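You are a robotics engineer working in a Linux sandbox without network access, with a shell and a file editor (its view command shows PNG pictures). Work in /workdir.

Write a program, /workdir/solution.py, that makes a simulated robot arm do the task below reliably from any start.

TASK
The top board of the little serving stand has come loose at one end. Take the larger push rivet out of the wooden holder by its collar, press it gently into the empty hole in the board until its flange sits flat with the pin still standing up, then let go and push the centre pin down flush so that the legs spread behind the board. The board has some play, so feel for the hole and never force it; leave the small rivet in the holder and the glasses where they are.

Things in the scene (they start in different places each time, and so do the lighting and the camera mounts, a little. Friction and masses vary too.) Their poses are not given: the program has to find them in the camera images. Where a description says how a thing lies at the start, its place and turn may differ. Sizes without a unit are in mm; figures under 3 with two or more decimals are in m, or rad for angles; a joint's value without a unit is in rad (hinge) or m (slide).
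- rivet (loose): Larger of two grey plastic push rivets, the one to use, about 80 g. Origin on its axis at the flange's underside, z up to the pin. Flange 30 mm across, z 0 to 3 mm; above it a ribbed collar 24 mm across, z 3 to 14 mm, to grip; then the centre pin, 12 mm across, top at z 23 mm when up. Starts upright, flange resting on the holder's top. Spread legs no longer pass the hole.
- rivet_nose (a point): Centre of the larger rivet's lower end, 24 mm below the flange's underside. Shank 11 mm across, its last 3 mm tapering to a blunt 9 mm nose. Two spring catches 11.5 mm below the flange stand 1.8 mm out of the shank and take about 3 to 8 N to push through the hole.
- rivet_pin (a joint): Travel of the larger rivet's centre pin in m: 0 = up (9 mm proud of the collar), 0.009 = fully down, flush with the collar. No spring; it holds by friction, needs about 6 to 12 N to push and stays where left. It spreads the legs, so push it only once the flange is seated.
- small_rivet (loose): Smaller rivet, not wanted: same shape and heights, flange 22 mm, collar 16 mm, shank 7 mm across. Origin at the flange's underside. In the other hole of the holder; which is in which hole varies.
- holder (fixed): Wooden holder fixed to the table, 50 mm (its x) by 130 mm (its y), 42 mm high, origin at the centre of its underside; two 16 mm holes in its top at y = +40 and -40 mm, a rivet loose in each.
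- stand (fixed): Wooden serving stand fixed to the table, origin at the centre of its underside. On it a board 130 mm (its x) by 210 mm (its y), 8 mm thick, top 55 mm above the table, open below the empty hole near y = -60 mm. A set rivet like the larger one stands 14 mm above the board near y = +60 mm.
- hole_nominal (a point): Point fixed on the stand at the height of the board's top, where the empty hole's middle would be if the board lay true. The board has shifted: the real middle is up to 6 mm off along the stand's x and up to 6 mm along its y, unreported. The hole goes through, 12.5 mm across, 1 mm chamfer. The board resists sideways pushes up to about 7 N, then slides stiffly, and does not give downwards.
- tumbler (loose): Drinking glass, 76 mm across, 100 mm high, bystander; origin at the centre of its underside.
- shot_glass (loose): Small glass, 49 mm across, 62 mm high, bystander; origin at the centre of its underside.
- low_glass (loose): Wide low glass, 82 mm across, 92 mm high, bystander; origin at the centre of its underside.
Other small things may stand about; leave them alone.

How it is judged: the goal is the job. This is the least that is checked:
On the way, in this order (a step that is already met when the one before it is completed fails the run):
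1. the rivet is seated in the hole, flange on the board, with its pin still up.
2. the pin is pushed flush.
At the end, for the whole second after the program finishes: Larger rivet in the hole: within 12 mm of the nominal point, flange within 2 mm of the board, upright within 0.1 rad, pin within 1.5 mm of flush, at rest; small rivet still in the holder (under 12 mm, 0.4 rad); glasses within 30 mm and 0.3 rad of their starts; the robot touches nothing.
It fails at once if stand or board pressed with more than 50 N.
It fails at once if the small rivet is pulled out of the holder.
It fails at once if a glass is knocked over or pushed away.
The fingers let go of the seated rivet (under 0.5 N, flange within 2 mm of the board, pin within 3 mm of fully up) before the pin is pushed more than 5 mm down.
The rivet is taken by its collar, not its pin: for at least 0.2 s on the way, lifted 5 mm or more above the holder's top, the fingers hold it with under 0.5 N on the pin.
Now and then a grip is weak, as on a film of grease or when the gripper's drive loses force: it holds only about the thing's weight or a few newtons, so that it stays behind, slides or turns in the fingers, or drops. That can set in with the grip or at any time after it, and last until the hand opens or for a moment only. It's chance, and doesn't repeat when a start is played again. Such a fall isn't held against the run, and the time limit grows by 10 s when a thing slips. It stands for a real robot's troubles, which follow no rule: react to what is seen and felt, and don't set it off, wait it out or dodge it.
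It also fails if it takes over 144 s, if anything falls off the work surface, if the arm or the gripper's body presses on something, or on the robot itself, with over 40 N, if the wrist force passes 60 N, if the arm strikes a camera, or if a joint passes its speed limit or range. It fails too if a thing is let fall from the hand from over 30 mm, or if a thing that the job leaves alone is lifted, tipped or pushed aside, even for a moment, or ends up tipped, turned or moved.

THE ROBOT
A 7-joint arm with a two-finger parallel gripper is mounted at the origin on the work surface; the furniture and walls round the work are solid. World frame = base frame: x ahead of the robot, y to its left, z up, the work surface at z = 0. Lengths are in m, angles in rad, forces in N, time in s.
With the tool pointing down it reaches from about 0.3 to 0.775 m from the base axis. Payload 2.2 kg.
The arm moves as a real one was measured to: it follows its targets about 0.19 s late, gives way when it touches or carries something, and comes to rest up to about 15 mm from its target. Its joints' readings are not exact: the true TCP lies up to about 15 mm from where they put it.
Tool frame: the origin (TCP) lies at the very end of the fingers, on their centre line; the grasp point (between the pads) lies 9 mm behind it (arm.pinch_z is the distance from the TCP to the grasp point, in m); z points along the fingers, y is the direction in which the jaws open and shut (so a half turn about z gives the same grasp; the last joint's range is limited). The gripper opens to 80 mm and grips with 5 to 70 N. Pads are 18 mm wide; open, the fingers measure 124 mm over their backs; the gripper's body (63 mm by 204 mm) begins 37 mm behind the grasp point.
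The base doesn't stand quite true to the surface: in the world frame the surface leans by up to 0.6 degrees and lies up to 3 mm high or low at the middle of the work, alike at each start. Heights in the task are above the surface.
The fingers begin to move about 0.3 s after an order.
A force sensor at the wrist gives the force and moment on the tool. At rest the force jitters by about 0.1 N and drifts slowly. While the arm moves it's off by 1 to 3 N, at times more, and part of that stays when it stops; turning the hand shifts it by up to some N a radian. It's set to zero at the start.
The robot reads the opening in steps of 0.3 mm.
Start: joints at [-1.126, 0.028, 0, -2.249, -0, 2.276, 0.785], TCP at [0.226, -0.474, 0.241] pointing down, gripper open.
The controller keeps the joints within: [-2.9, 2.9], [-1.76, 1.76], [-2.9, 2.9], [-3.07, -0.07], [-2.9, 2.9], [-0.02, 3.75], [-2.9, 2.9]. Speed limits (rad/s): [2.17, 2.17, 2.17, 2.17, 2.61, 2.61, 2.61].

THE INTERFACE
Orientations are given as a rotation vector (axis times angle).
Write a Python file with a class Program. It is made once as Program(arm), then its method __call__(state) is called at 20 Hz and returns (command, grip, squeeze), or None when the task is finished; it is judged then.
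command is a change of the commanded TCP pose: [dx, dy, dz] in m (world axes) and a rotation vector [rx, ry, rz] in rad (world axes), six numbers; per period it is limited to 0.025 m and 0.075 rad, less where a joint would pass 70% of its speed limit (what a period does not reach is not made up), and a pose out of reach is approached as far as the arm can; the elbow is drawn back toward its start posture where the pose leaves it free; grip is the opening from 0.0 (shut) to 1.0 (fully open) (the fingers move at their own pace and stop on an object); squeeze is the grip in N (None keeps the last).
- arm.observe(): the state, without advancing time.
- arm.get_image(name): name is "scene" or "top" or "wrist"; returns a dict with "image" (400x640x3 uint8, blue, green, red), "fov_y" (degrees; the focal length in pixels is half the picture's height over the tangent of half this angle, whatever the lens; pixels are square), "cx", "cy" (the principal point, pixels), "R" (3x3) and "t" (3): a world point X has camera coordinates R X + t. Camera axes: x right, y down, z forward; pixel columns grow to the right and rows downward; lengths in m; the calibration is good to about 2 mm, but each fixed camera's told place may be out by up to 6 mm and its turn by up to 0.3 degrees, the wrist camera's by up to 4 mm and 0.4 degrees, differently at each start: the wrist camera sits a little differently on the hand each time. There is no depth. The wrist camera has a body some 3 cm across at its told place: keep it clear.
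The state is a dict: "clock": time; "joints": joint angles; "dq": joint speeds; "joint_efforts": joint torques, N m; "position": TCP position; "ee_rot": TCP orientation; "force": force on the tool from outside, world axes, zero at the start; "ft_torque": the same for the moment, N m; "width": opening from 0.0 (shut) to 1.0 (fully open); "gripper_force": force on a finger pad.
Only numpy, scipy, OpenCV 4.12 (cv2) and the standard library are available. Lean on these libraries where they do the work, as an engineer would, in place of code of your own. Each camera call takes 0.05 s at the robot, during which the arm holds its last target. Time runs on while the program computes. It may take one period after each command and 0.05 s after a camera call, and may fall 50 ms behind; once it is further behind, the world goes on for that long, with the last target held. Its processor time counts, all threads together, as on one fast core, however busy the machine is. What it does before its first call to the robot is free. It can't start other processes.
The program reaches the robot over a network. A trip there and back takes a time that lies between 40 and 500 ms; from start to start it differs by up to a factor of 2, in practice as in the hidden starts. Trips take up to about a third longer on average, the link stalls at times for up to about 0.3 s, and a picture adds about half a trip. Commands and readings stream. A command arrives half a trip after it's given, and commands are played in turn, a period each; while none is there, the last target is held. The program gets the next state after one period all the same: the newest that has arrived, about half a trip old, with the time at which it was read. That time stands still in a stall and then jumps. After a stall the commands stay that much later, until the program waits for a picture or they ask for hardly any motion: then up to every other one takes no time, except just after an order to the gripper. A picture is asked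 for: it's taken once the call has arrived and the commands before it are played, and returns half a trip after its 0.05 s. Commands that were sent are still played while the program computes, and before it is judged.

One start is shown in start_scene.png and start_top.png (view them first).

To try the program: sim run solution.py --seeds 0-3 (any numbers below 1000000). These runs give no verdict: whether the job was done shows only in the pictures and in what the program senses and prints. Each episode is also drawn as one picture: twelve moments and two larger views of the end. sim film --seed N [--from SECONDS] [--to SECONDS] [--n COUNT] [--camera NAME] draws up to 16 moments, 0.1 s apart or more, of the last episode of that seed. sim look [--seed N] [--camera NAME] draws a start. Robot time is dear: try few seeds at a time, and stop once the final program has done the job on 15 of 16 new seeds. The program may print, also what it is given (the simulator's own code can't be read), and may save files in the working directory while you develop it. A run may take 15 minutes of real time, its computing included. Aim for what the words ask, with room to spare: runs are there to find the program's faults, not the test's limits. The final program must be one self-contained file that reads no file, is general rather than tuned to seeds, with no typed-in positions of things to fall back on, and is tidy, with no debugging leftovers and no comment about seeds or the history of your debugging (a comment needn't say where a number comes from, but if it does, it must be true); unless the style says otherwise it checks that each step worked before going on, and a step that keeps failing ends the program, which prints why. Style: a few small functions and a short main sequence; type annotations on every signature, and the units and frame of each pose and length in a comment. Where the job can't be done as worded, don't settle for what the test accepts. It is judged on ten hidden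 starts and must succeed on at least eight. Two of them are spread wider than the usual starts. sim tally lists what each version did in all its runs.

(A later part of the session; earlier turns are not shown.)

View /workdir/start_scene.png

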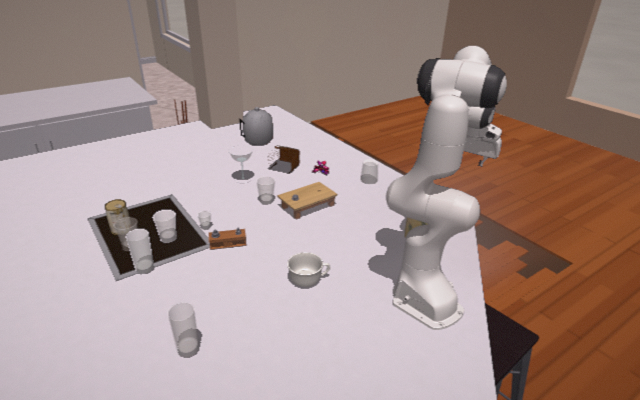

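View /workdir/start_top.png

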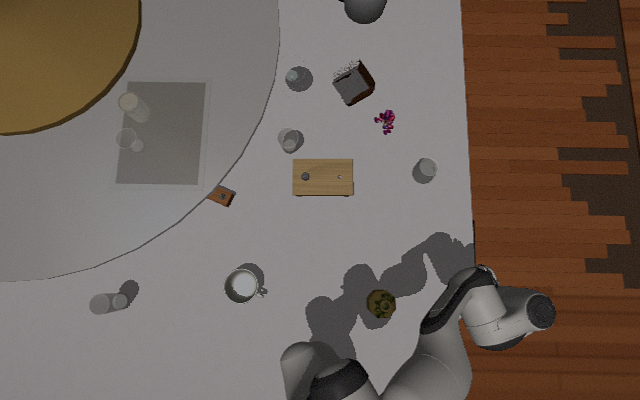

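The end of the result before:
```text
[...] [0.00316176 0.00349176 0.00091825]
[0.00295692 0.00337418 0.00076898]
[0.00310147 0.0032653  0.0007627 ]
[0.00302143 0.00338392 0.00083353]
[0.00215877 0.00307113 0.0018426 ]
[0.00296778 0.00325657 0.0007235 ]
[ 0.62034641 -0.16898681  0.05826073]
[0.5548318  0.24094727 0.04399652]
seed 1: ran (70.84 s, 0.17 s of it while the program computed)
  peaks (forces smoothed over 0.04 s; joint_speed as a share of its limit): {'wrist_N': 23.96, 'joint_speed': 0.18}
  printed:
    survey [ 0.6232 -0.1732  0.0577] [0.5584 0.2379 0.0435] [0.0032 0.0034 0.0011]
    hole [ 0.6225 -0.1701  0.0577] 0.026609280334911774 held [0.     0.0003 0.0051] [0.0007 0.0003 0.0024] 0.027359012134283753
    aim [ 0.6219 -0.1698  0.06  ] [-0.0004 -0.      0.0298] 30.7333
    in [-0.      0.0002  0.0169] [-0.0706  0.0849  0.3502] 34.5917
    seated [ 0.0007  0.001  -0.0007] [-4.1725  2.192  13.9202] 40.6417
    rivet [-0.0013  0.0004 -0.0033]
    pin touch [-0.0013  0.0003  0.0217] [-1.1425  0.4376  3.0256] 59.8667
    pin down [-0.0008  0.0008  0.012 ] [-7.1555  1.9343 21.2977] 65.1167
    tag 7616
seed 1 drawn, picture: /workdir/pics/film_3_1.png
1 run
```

```bash
cd /workdir; cat > show.py <<'E'
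import sys,pickle,cv2,numpy as np
from scipy.spatial.transform import Rotation as Rot
np.set_printoptions(precision=1,suppress=True,linewidth=200,sign=' ',floatmode='fixed')
log,pics=pickle.load(open(f'd/r{sys.argv[1]}.pkl','rb'))
im=[cv2.putText(p[1].copy(),'%.1f'%p[4]['clock'],(2,15),0,.5,(0,0,255)) for p in pics if p[0]=='wrist'][-8:]
if len(im)%2: im.append(im[0]*0)
cv2.imwrite('m1.png',np.vstack([np.hstack(im[2*i:2*i+2]) for i in range(len(im)//2)]))
if len(sys.argv)>2:
  for st,t,f,n in log[::int(sys.argv[4])]:
    if float(sys.argv[2])<=st['clock']<=float(sys.argv[3]): print('%.2f'%st['clock'],st['position']*1e3,(t-st['position'])*1e3,f,(Rot.from_rotvec(st['ee_rot'])*Rot.from_rotvec([np.pi,0,0])).as_rotvec()*1e3,'%.1f %.1f'%(st['width']*80,st['gripper_force']),n)
E
python3 show.py 7616 13 70 8
```

View /workdir/m1.png

View /workdir/pics/film_3_1.png

```text
13.12 [ 554.9  233.0   89.9] [ 3.4  4.8 -1.4] [ 0.6  1.2  0.1] [-8.2 12.9 14.4] 44.0 0.0 pick/travel/rest
14.42 [ 555.6  233.1   90.2] [ 2.8  5.0 -2.9] [-0.1 -0.0 -0.2] [-12.7  10.0  11.4] 44.0 0.0 pick/approach/glide
14.81 [ 555.6  233.0   90.2] [  3.1   6.4 -11.8] [-0.0  0.0 -0.2] [-12.7  10.0  11.3] 44.0 0.0 pick/approach/glide
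15.18 [ 555.5  233.1   89.9] [  3.6   8.4 -25.5] [-0.1 -0.1  0.0] [-12.9  10.2  10.1] 44.0 0.0 pick/approach/glide
15.62 [ 554.7  234.4   80.3] [  4.9   9.0 -28.5] [-0.2 -0.1 -0.2] [-12.4  10.2  10.1] 44.0 0.0 pick/approach/glide
16.01 [ 554.8  236.4   66.9] [  4.9   7.9 -21.0] [-0.2 -0.3  0.1] [-11.8  10.9  11.0] 44.0 0.0 pick/approach/glide
16.38 [ 555.3  238.2   55.3] [ 4.4  6.1 -9.4] [-0.1 -0.1 -0.0] [-11.4  11.6  11.6] 44.0 0.0 pick/approach/wait
16.73 [ 555.9  239.2   49.5] [ 4.1  4.9 -2.9] [-0.2 -0.1  0.1] [-11.4  12.2  11.2] 44.0 0.0 pick/approach
17.23 [ 556.3  239.4   49.3] [ 3.7  4.6 -3.2] [-0.3 -0.1  0.1] [-11.4  11.7   9.5] 44.0 0.0 pick/approach
17.59 [ 556.8  239.3   49.6] [ 3.1  4.8 -4.3] [-0.2 -0.0  0.1] [-11.3  10.9   7.8] 44.0 0.0 pick/approach
17.96 [ 556.8  239.3   49.6] [ 3.1  4.9 -5.2] [-0.2  0.0  0.0] [-11.5  10.9   6.8] 44.0 0.0 pick/approach
18.38 [ 556.5  239.4   48.8] [ 3.8  4.8 -4.9] [-0.2 -0.0  0.2] [-11.9  11.8   6.2] 44.0 0.0 pick/approach
18.78 [ 556.3  239.4   48.1] [ 4.2  4.8 -4.1] [-0.2 -0.3  0.1] [-12.0  11.9   5.6] 44.0 0.0 pick/set_jaws/wait
19.20 [ 556.7  239.4   47.6] [ 3.8  4.8 -3.7] [-0.2 -0.4  0.1] [-12.0  11.7   4.8] 44.0 0.0 pick/set_jaws/wait
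19.62 [ 556.9  239.5   47.6] [ 3.6  4.7 -3.6] [-0.0 -0.5 -0.0] [-12.0  11.4   4.1] 32.4 0.0 pick/set_jaws/wait
20.00 [ 557.0  239.9   47.6] [ 3.5  4.4 -3.7] [-0.3 -0.2  0.1] [-11.7  11.1   4.0] 22.9 40.0 pick/set_jaws/wait
20.40 [ 557.0  239.9   47.6] [ 3.5  4.4  7.1] [-0.3 -0.5  0.2] [-11.7  11.1   3.7] 22.9 40.0 seat/travel/glide
20.77 [ 557.0  239.9   47.6] [  3.5   4.4  46.5] [-0.2 -0.4  0.2] [-11.8  11.1   3.4] 22.9 40.0 seat/travel/glide
21.22 [ 559.9  241.2   51.1] [  0.5   3.1  84.4] [-2.5 -1.1 -1.8] [-8.9  4.5  2.9] 22.9 40.0 seat/travel/glide
21.58 [ 563.4  242.3   80.3] [-2.8  1.5 69.7] [-2.0 -1.0 -1.9] [-9.0 -0.4  2.6] 22.9 40.1 seat/travel/glide
22.02 [ 567.5  243.8  132.9] [ -2.1 -32.0  17.1] [-0.3 -0.2 -0.7] [ -4.5 -16.2   1.3] 22.9 40.1 seat/travel/glide
22.38 [ 567.3  243.2  145.0] [   9.4 -107.1    5.0] [-0.1 -0.0 -0.5] [ -4.8 -17.4   0.3] 22.9 40.1 seat/travel/glide
22.82 [ 574.8  209.1  143.2] [  17.1 -173.6    6.8] [-0.1  0.3 -0.6] [-15.3 -11.7  -3.9] 22.9 40.1 seat/travel/glide
23.22 [ 586.6  125.9  144.4] [  20.4 -191.0    5.6] [ 0.6 -0.1 -0.9] [-21.1   0.2  -6.6] 22.9 40.1 seat/travel/glide
23.61 [ 597.3   24.3  145.4] [  21.0 -165.0    4.6] [-0.1 -0.1 -0.6] [-21.4   4.5  -7.8] 22.9 40.1 seat/travel/glide
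24.01 [603.9 -72.5 151.5] [  19.3 -100.3   -1.5] [ 0.0  0.2 -0.5] [-20.5 -10.9  -7.9] 22.9 40.1 seat/travel/glide
24.40 [ 613.6 -143.9  151.3] [  9.6 -29.3 -17.5] [ 0.1 -0.8 -0.9] [-22.6 -11.9  -7.3] 22.9 40.1 seat/travel/glide
24.82 [ 620.0 -175.3  149.8] [  3.3   2.1 -32.2] [ 0.0 -0.4 -0.8] [-25.1 -10.1  -7.3] 22.9 40.1 seat/travel/rest/wait
25.22 [ 617.4 -171.7  134.4] [  5.8  -1.5 -16.7] [ 0.2  0.1 -0.5] [-14.3  10.4  -4.0] 22.9 40.1 seat/travel/rest/wait
25.55 [ 616.7 -171.7  118.1] [ 6.6 -1.6 -0.4] [-0.0 -0.3 -1.5] [-8.8 19.1 -4.8] 22.9 40.1 seat/travel/rest
26.02 [ 618.3 -171.4  118.6] [ 4.9 -1.9 -1.0] [ 0.0  0.0  0.0] [-3.6 15.1 -5.7] 22.9 40.1 seat/approach/glide
27.32 [ 618.6 -170.6  118.4] [ 5.5 -2.4 -7.5] [ 0.2 -0.0 -0.1] [ 3.8 13.3 -6.9] 22.9 40.1 seat/approach/glide
27.70 [ 618.6 -170.5  118.3] [  6.9  -2.2 -20.2] [ 0.1 -0.1 -0.1] [ 4.5 13.2 -6.9] 22.9 40.1 seat/approach/glide
28.12 [ 618.7 -169.9  112.3] [  7.8  -2.5 -23.2] [ 0.3 -0.0  0.2] [ 6.7 12.9 -6.4] 22.9 40.1 seat/approach/glide
28.50 [ 619.4 -169.5  100.0] [  7.1  -2.9 -11.6] [ 0.3 -0.1  0.3] [ 6.7 13.5 -4.0] 22.9 40.1 seat/approach/wait
28.93 [ 620.7 -169.4   90.6] [ 5.9 -3.0 -1.7] [-0.0  0.1 -0.1] [ 6.8 14.2 -1.7] 22.9 40.1 seat/approach
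29.32 [ 621.3 -169.6   90.2] [ 5.3 -2.8 -1.2] [ 0.2  0.1 -0.0] [ 6.8 13.6 -0.2] 22.9 40.1 seat/approach
29.73 [ 621.6 -169.8   90.5] [ 5.1 -2.6 -2.2] [ 0.1  0.2 -0.0] [  6.8  12.9   1.0] 22.9 40.1 seat/approach
30.11 [ 621.7 -169.9   90.5] [ 5.0 -2.4 -3.0] [-0.0  0.1  0.1] [  6.9  12.7   2.0] 22.9 40.1 seat/approach
30.53 [ 621.6 -169.8   90.2] [ 5.1 -2.5 -3.3] [ 0.1  0.2 -0.1] [  7.2  13.1   3.1] 22.9 40.1 seat/approach
30.92 [ 621.4 -169.8   89.5] [ 5.8 -2.5 -3.7] [ 0.2  0.1  0.0] [  7.5  13.9   3.9] 22.9 40.1 seat/press
31.27 [ 621.4 -169.8   88.9] [ 6.2 -2.6 -4.8] [ 0.1  0.2  0.0] [  7.5  14.0   4.4] 22.9 40.1 seat/press
31.71 [ 621.6 -169.8   87.8] [ 6.0 -2.6 -5.3] [-0.1  0.1 -0.1] [  7.6  13.9   5.1] 22.9 40.1 seat/press
32.08 [ 621.9 -169.8   86.4] [ 5.6 -2.6 -5.4] [-0.1  0.1 -0.1] [  7.6  14.0   5.6] 22.9 40.1 seat/press
32.53 [ 622.0 -169.8   84.6] [ 5.3 -2.5 -5.2] [-0.2  0.1  0.2] [  7.6  14.0   6.0] 22.9 40.1 seat/press
32.88 [ 622.0 -169.9   83.1] [ 5.4 -2.5 -5.3] [-0.3  0.1  0.2] [  7.5  14.0   6.3] 22.9 40.1 seat/press
33.32 [ 621.8 -169.8   81.5] [ 5.5 -2.5 -5.1] [-0.2 -0.0  0.2] [  7.6  14.2   6.5] 22.9 40.1 seat/press
33.65 [ 621.8 -169.7   80.3] [ 5.5 -2.7 -5.3] [-0.4  0.1  0.2] [  7.7  14.2   6.8] 22.9 40.1 seat/press
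34.12 [ 621.8 -169.6   78.6] [ 5.5 -2.8 -5.2] [-0.1 -0.0  0.1] [  7.8  14.1   7.0] 22.9 40.1 seat/press
34.52 [ 621.8 -169.6   77.2] [ 5.5 -2.9 -5.3] [-0.1  0.1  0.3] [  7.8  14.2   7.1] 22.9 40.1 seat/press
34.92 [ 621.8 -169.5   75.7] [ 5.5 -3.0 -6.8] [-0.0  0.1  0.2] [  7.9  14.2   7.3] 22.9 40.1 seat/press
35.33 [ 621.9 -169.5   74.2] [ 5.5 -3.0 -8.4] [-0.1  0.2  0.3] [  8.0  14.1   7.4] 22.9 40.1 seat/press
35.70 [ 622.1 -169.3   73.3] [  5.1  -3.3 -10.8] [-0.5  0.4  1.8] [  8.0  13.6   7.6] 22.9 40.1 seat/press
36.12 [ 622.4 -168.5   72.3] [  4.3  -4.9 -13.0] [-1.0  1.0  3.2] [  8.5  12.9   8.7] 22.9 40.1 seat/press
36.48 [ 622.5 -168.5   72.1] [  3.8  -5.1 -16.0] [-1.3  1.2  4.8] [  8.4  12.4   8.8] 22.9 40.0 seat/press
36.92 [ 622.5 -168.7   71.0] [  3.4  -4.6 -18.1] [-1.5  1.3  5.3] [  8.5  11.5   8.3] 22.9 40.1 seat/press
37.33 [ 622.0 -168.6   63.5] [  3.9  -4.5 -13.8] [ 0.1  0.2  1.2] [  8.2  11.3   8.2] 22.9 40.1 seat/press
37.70 [ 622.4 -168.9   60.0] [  3.6  -4.0 -13.5] [-0.5  1.3  3.4] [ 7.8  9.9  8.3] 22.9 40.0 seat/press
38.08 [ 622.4 -168.9   59.9] [  3.6  -4.0 -16.6] [-0.5  1.3  4.6] [ 7.8  9.9  8.3] 22.9 40.0 seat/press
38.50 [ 622.4 -168.8   59.8] [  3.3  -3.6 -19.7] [-1.3  1.4  6.7] [ 7.8  9.8  8.4] 22.9 40.0 seat/press
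38.90 [ 622.4 -168.8   59.7] [  2.9  -3.3 -22.4] [-2.0  1.7  8.4] [ 7.8  9.7  8.4] 22.9 40.0 seat/press
39.27 [ 622.4 -168.8   59.6] [  2.3  -2.8 -24.1] [-2.7  1.9 10.2] [ 7.8  9.7  8.4] 22.9 40.0 seat/press
39.70 [ 622.4 -168.8   59.5] [  1.6  -2.4 -25.3] [-3.3  2.1 12.0] [ 7.6  9.6  8.2] 22.9 40.0 seat/press
40.12 [ 622.5 -168.8   59.4] [  0.6  -1.9 -26.5] [-3.8  2.1 13.0] [ 7.4  9.4  8.0] 22.9 40.0 seat/press
40.52 [ 622.5 -168.8   59.4] [  0.6  -1.9 -26.5] [-4.2  2.2 13.7] [ 7.1  9.2  8.4] 22.9 40.0 seat/wait
40.89 [ 622.6 -168.7   59.4] [ -0.8  -1.3 -23.5] [-4.4  2.1 14.4] [ 6.9  9.0  8.5] 22.9 40.0 seat/unload
41.32 [ 622.6 -168.7   59.4] [ -2.6  -0.5 -19.5] [-4.4  2.1 14.5] [ 6.9  9.0  8.5] 22.9 40.0 seat/unload
41.70 [ 622.6 -168.7   59.4] [ -4.4   0.4 -15.5] [-4.4  2.1 14.4] [ 6.8  9.0  8.4] 22.9 40.0 seat/unload
42.13 [ 622.6 -168.7   59.4] [ -6.1   1.2 -11.5] [-4.4  2.1 14.1] [ 6.6  9.0  8.4] 22.9 40.0 seat/unload
42.52 [ 622.6 -168.7   59.5] [-7.6  1.8 -7.6] [-2.8  1.5 11.5] [ 6.2  7.5  8.4] 22.9 40.0 seat/unload
42.84 [ 622.6 -168.7   59.6] [-8.4  2.2 -4.2] [-1.5  0.8  9.3] [ 5.4  4.9  8.5] 22.9 40.0 seat/unload
43.32 [ 622.5 -168.6   59.8] [-8.7  2.4 -1.9] [-0.3  0.4  6.5] [ 4.5  1.9  8.6] 22.9 40.0 seat/unload
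43.73 [ 622.3 -168.5   59.9] [-8.3  2.4 -0.5] [ 0.7 -0.1  4.3] [ 4.4  1.3  8.6] 22.9 40.0 seat/unload
44.12 [ 621.4 -168.3   60.0] [-7.1  2.0  0.3] [ 0.8 -0.3  3.4] [ 4.7  2.3  8.7] 22.9 40.1 seat/unload
44.52 [ 621.5 -168.2   60.0] [-6.9  2.0  0.6] [ 0.9 -0.2  2.6] [ 4.7  2.2  8.7] 22.9 40.1 seat/set_jaws/wait
44.92 [ 621.5 -168.3   60.1] [-7.0  2.0  0.6] [ 0.7 -0.3  2.1] [ 4.7  2.2  8.7] 22.9 40.1 seat/set_jaws/wait
45.33 [ 620.9 -167.2   59.5] [-6.4  0.9  1.1] [ 0.2  0.4  1.8] [ 5.9  3.6  9.2] 32.7 0.0 seat/set_jaws/wait
45.73 [ 619.1 -166.3   58.0] [-4.6  0.1  2.6] [-0.0 -0.1  0.7] [ 7.3  7.4  9.3] 44.0 0.0 seat/set_jaws/wait
46.12 [ 619.1 -166.3   58.0] [-4.6  0.1  9.5] [ 0.0 -0.0  0.7] [ 7.3  7.4  9.3] 44.0 0.0 push_pin/glide
46.50 [ 619.1 -166.3   58.0] [-4.6  0.1 32.3] [-0.1 -0.0  0.7] [ 7.3  7.4  9.3] 44.0 0.0 push_pin/glide
46.92 [ 622.1 -167.1   65.9] [-7.5  0.8 41.0] [ 0.1 -0.0  0.7] [ 4.3 -4.2  9.3] 44.0 0.0 push_pin/glide
47.32 [ 624.4 -167.6   87.0] [-9.9  1.3 20.7] [-0.2  0.2  0.9] [  1.2 -18.4   9.4] 44.0 0.0 push_pin/rest/wait
47.73 [ 624.1 -167.3  103.6] [-9.6  1.1  4.1] [-0.0 -0.1  1.2] [  1.6 -19.6   9.5] 44.0 0.0 push_pin/rest/wait
48.12 [ 623.1 -167.0  103.5] [-8.6  0.8  4.2] [ 0.1  0.1  0.9] [  2.1 -18.0   9.5] 44.0 0.0 push_pin/set_jaws/wait
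49.25 [ 623.1 -167.0  103.5] [-8.6  0.8  4.2] [ 0.2 -0.0  1.2] [  2.1 -18.0   9.5] 44.0 0.0 push_pin/set_jaws/wait
49.70 [ 623.1 -167.0  103.5] [-8.6  0.8  4.2] [ 0.2 -0.1  1.1] [  2.1 -18.0   9.5] 43.5 0.0 push_pin/set_jaws/wait
50.12 [ 623.1 -167.0  103.5] [-8.6  0.8  4.2] [ 0.2 -0.1  1.0] [  2.1 -18.0   9.5] 5.3 0.0 push_pin/set_jaws/wait
50.48 [ 623.1 -167.0  103.5] [-8.6  0.8  4.2] [ 0.3  0.1  1.1] [  2.1 -18.0   9.5] 0.5 0.0 push_pin/set_jaws/wait
50.90 [ 623.1 -167.0  103.5] [-9.0  0.2  0.6] [ 0.1 -0.0  0.1] [  2.1 -18.0   9.5] 0.5 0.0 push_pin/approach/glide
51.32 [ 623.1 -167.0  103.4] [-10.1  -1.3  -9.9] [ 0.1 -0.0  0.2] [  2.1 -18.0   9.5] 0.5 0.0 push_pin/approach/glide
51.73 [ 620.3 -166.7  100.9] [ -7.7  -2.2 -11.0] [-0.0  0.1 -0.0] [  3.7 -12.1   8.8] 0.5 0.0 push_pin/approach/wait
52.06 [ 615.7 -167.1   96.5] [-3.0 -1.8 -6.6] [-0.4 -0.1 -0.0] [ 6.4 -2.2  6.3] 0.5 0.0 push_pin/approach/wait
52.52 [ 614.0 -167.3   92.8] [ 0.4 -2.5 -4.1] [-0.2 -0.2 -0.0] [ 7.8  3.5  5.4] 0.5 0.0 push_pin/approach
52.89 [ 614.0 -167.3   92.8] [ 2.1 -3.4 -5.7] [-0.2 -0.0 -0.0] [ 7.8  3.5  5.4] 0.5 0.0 push_pin/approach
53.32 [ 613.6 -167.5   91.8] [ 4.3 -4.1 -6.2] [-0.3 -0.1  0.1] [ 8.2  5.1  5.0] 0.5 0.0 push_pin/approach
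53.73 [ 612.8 -167.8   90.1] [ 6.9 -4.6 -5.6] [-0.5  0.0  0.1] [ 8.8  7.7  4.4] 0.5 0.0 push_pin/approach
54.11 [ 613.7 -168.3   88.9] [ 7.8 -4.6 -5.4] [-0.4 -0.2 -0.1] [ 8.7  7.9  4.1] 0.5 0.0 push_pin/approach
54.48 [ 615.4 -169.0   87.9] [ 7.3 -4.0 -4.9] [-0.3  0.0 -0.1] [ 8.3  6.8  3.9] 0.5 0.0 push_pin/approach
54.92 [ 617.4 -169.7   86.9] [ 6.3 -3.1 -4.3] [-0.3 -0.2 -0.3] [ 7.8  5.5  3.8] 0.5 0.0 push_pin/approach
55.31 [ 618.8 -170.0   86.1] [ 5.6 -2.3 -3.5] [-0.3  0.3 -0.3] [ 7.5  4.6  3.9] 0.5 0.0 push_pin/approach
55.71 [ 619.7 -170.3   85.7] [ 5.1 -1.5 -2.9] [-0.2  0.2 -0.2] [ 7.2  3.8  3.9] 0.5 0.0 push_pin/approach
56.11 [ 620.5 -170.5   85.7] [ 4.4 -0.7 -3.8] [-0.2  0.1 -0.3] [ 6.9  2.9  4.0] 0.5 0.0 push_pin/press
56.52 [ 620.8 -170.5   85.8] [ 4.0 -0.2 -5.6] [-0.2  0.2 -0.2] [ 6.8  2.4  4.2] 0.5 0.0 push_pin/press
56.88 [ 620.6 -170.0   85.0] [ 4.6 -0.7 -6.5] [-0.2  0.2 -0.1] [ 7.5  3.6  4.7] 0.5 0.0 push_pin/press
57.32 [ 620.2 -169.6   83.2] [ 5.6 -1.4 -6.4] [-0.2  0.3 -0.4] [ 8.4  6.0  5.1] 0.5 0.0 push_pin/press
57.71 [ 620.4 -169.6   81.7] [ 5.9 -1.4 -6.6] [-0.2  0.3 -0.0] [ 8.8  7.3  5.1] 0.5 0.0 push_pin/press
58.12 [ 620.9 -169.7   80.0] [ 5.4 -1.3 -6.5] [-0.3  0.2  0.0] [ 9.0  8.4  5.2] 0.5 0.0 push_pin/press
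58.50 [ 621.2 -169.8   79.6] [ 5.0 -1.2 -7.4] [-0.7  0.4  0.9] [ 9.0  8.5  5.2] 0.5 0.5 push_pin/press
58.92 [ 621.2 -169.8   79.5] [ 5.0 -1.2 -8.6] [-0.9  0.3  1.4] [ 9.1  8.5  5.2] 0.5 0.9 push_pin/press
59.32 [ 621.2 -169.8   79.4] [ 5.0 -1.2 -9.9] [-0.9  0.2  2.2] [ 9.1  8.6  5.2] 0.5 1.2 push_pin/press
59.71 [ 621.2 -169.8   79.4] [  5.0  -1.2 -11.1] [-1.1  0.4  2.9] [ 9.1  8.7  5.2] 0.5 1.5 push_pin/press
60.11 [ 621.2 -169.8   79.4] [  5.0  -1.2 -13.8] [-1.4  0.3  3.4] [ 9.1  8.7  5.2] 0.5 1.9 push_pin/press
60.52 [ 621.2 -169.8   79.3] [  4.8  -1.1 -16.9] [-1.6  0.3  4.2] [ 9.1  8.7  5.2] 0.5 2.2 push_pin/press
60.91 [ 621.2 -169.8   79.2] [  4.3  -1.0 -20.0] [-2.1  0.3  5.7] [ 9.1  8.7  5.2] 0.5 3.0 push_pin/press
61.32 [ 621.2 -169.8   77.0] [  3.8  -0.9 -21.1] [-2.1  0.6  6.2] [ 8.8  8.1  5.2] 0.5 3.2 push_pin/press
61.72 [ 621.3 -169.8   76.3] [  3.1  -0.8 -23.6] [-2.7  0.7  7.9] [ 8.7  7.5  5.2] 0.5 4.1 push_pin/press
62.12 [ 621.5 -169.4   74.9] [  2.2  -1.0 -25.3] [-2.8  0.7  8.5] [ 8.7  6.5  5.8] 0.5 4.0 push_pin/press
62.52 [ 621.6 -169.2   70.3] [  1.6  -1.0 -24.0] [-2.3  0.8  8.4] [ 8.3  4.9  6.0] 0.5 4.7 push_pin/press
62.88 [ 621.6 -169.2   70.3] [  0.9  -0.7 -27.1] [-3.0  1.0  9.9] [ 8.3  4.9  6.0] 0.5 5.1 push_pin/press
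63.30 [ 621.6 -169.2   70.2] [  0.1  -0.5 -30.2] [-3.5  1.1 11.7] [ 8.2  4.9  6.0] 0.5 6.0 push_pin/press
63.72 [ 621.6 -169.2   70.1] [ -0.9  -0.2 -32.9] [-4.4  1.2 13.7] [ 8.2  4.7  6.0] 0.5 7.0 push_pin/press
64.11 [ 621.6 -169.2   70.0] [ -2.0   0.2 -34.6] [-5.0  1.4 15.3] [ 8.1  4.6  6.0] 0.5 7.8 push_pin/press
64.49 [ 621.6 -169.2   69.9] [ -3.4   0.5 -35.7] [-6.0  1.5 17.6] [ 8.0  4.1  6.0] 0.5 9.0 push_pin/press
64.88 [ 621.6 -169.2   69.7] [ -3.6   0.5 -35.8] [-6.7  1.7 20.0] [ 7.8  3.4  6.0] 0.5 10.1 push_pin/wait
65.28 [ 621.6 -169.3   69.6] [ -3.6   0.5 -31.5] [-7.6  2.3 22.3] [ 7.6  2.9  6.0] 0.5 11.2 push_pin/glide
65.69 [ 621.6 -169.3   69.6] [ -3.6   0.5 -10.9] [-7.6  2.3 22.4] [ 7.6  2.8  6.0] 0.5 11.2 push_pin/glide
66.10 [ 621.7 -169.3   69.9] [-3.6  0.6 16.2] [-6.4  1.7 18.4] [ 7.5  2.5  6.0] 0.5 8.5 push_pin/glide
66.47 [ 621.9 -169.3   70.6] [-3.8  0.6 34.5] [-3.4  0.8  7.3] [ 7.3  1.6  6.0] 0.5 2.5 push_pin/glide
66.87 [ 625.4 -170.2   79.7] [-7.3  1.5 27.9] [-0.6  0.1 -0.5] [  3.7 -11.9   6.0] 0.5 0.0 push_pin/set_jaws/wait
67.32 [ 627.6 -170.6  102.4] [-9.5  1.9  5.2] [-0.4 -0.2  0.2] [  2.4 -19.8   6.3] 0.5 0.0 push_pin/set_jaws/wait
67.72 [ 626.5 -170.3  103.5] [-8.5  1.6  4.2] [-0.3 -0.1 -0.2] [  2.8 -18.6   6.2] 9.6 0.0 push_pin/set_jaws/wait
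68.08 [ 626.5 -170.3  103.4] [-8.4  1.6  4.3] [-0.2 -0.1 -0.4] [  2.8 -18.4   6.2] 42.5 0.0 push_pin/set_jaws/wait
68.50 [ 626.5 -170.3  103.4] [-8.4  1.6  4.3] [-0.2 -0.1 -0.2] [  2.8 -18.4   6.2] 44.0 0.0
```

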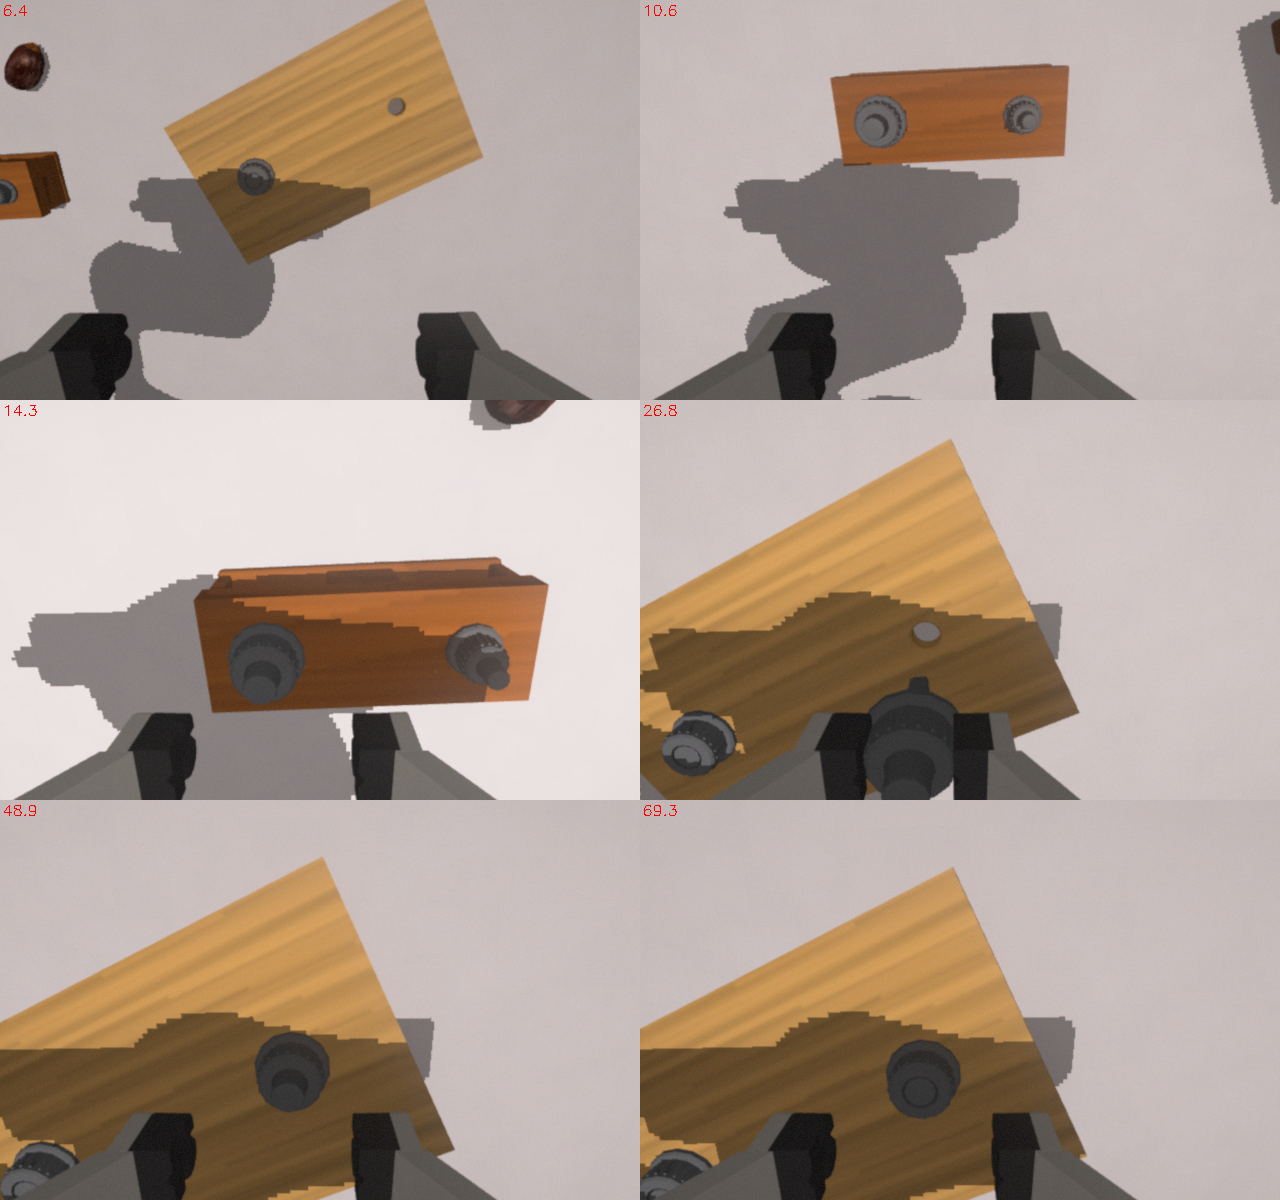

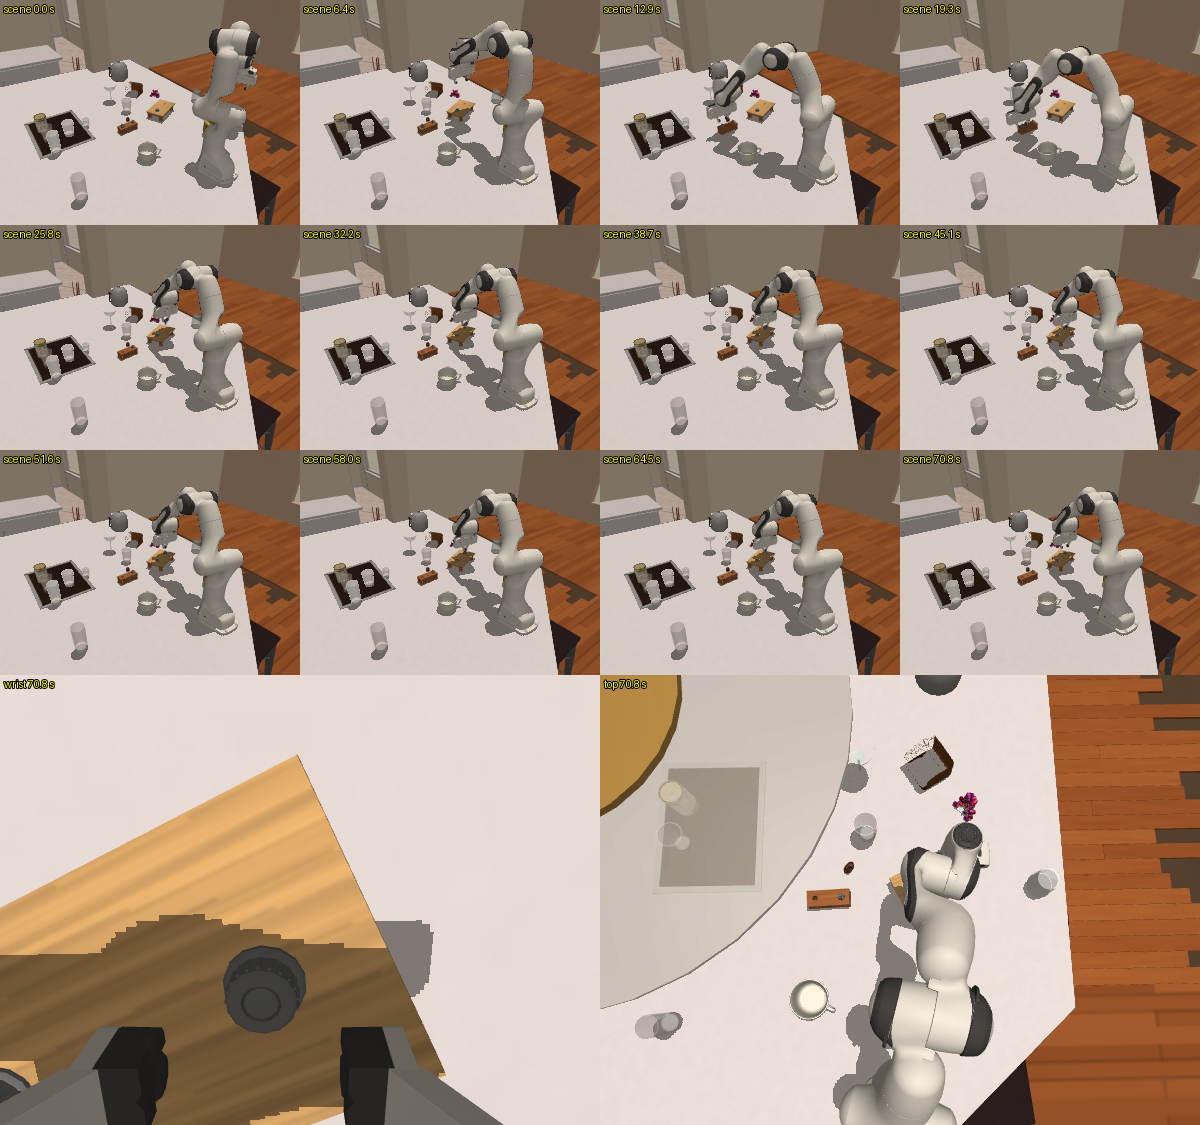

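```bash
cd /workdir; cat > t5.py <<'E'
import pickle,cv2,numpy as np,solution as S
np.set_printoptions(precision=2,suppress=True)
log,pics=pickle.load(open('d/r7616.pkl','rb'))
out=[]
for i,g,sh in ((4,[.5584,.2379,.0435],S.rivet_shape()),(5,None,S.rivet_shape(shank=True)),(6,[.622,-.17,.057],S.rivet_shape())):
    n,img,eye,M,st,m=pics[i]; P=S.Picture(img,eye,M)
    if g is None: g=st['position']-[0,0,.004]
    x,l=S.fit(P,sh,np.array(g)); print(x*1e3,l)
    u,v=P.project(x).astype(int); v=min(v,330); k=5
    z=cv2.resize(img[v-60:v+70,u-65:u+65],None,fx=k,fy=k,interpolation=cv2.INTER_CUBIC); z=cv2.convertScaleAbs(z,alpha=2)
    gx,gy=np.meshgrid((np.arange(650)+.5)/k-.5+u-65,(np.arange(650)+.5)/k-.5+v-60)
    d=sh(eye,P.rays(np.c_[gx.ravel(),gy.ravel()]),x).reshape(650,650); z[np.abs(d)<3e-5]=(0,255,0)
    for p in S.wood_edges(img): cv2.circle(z,(int((p[0]-u+65.5)*k),int((p[1]-v+60.5)*k)),1,(255,0,0),-1)
    out.append(z)
cv2.imwrite('m1.png',np.hstack(out))
E
python3 t5.py
```

View /workdir/m1.png

```text
[556.92 239.53  42.55] 0.0884521141021603
[ 619.15 -170.99  115.99] 0.027359012121076366
[ 621.18 -169.67   54.41] 0.08650979114801745
```

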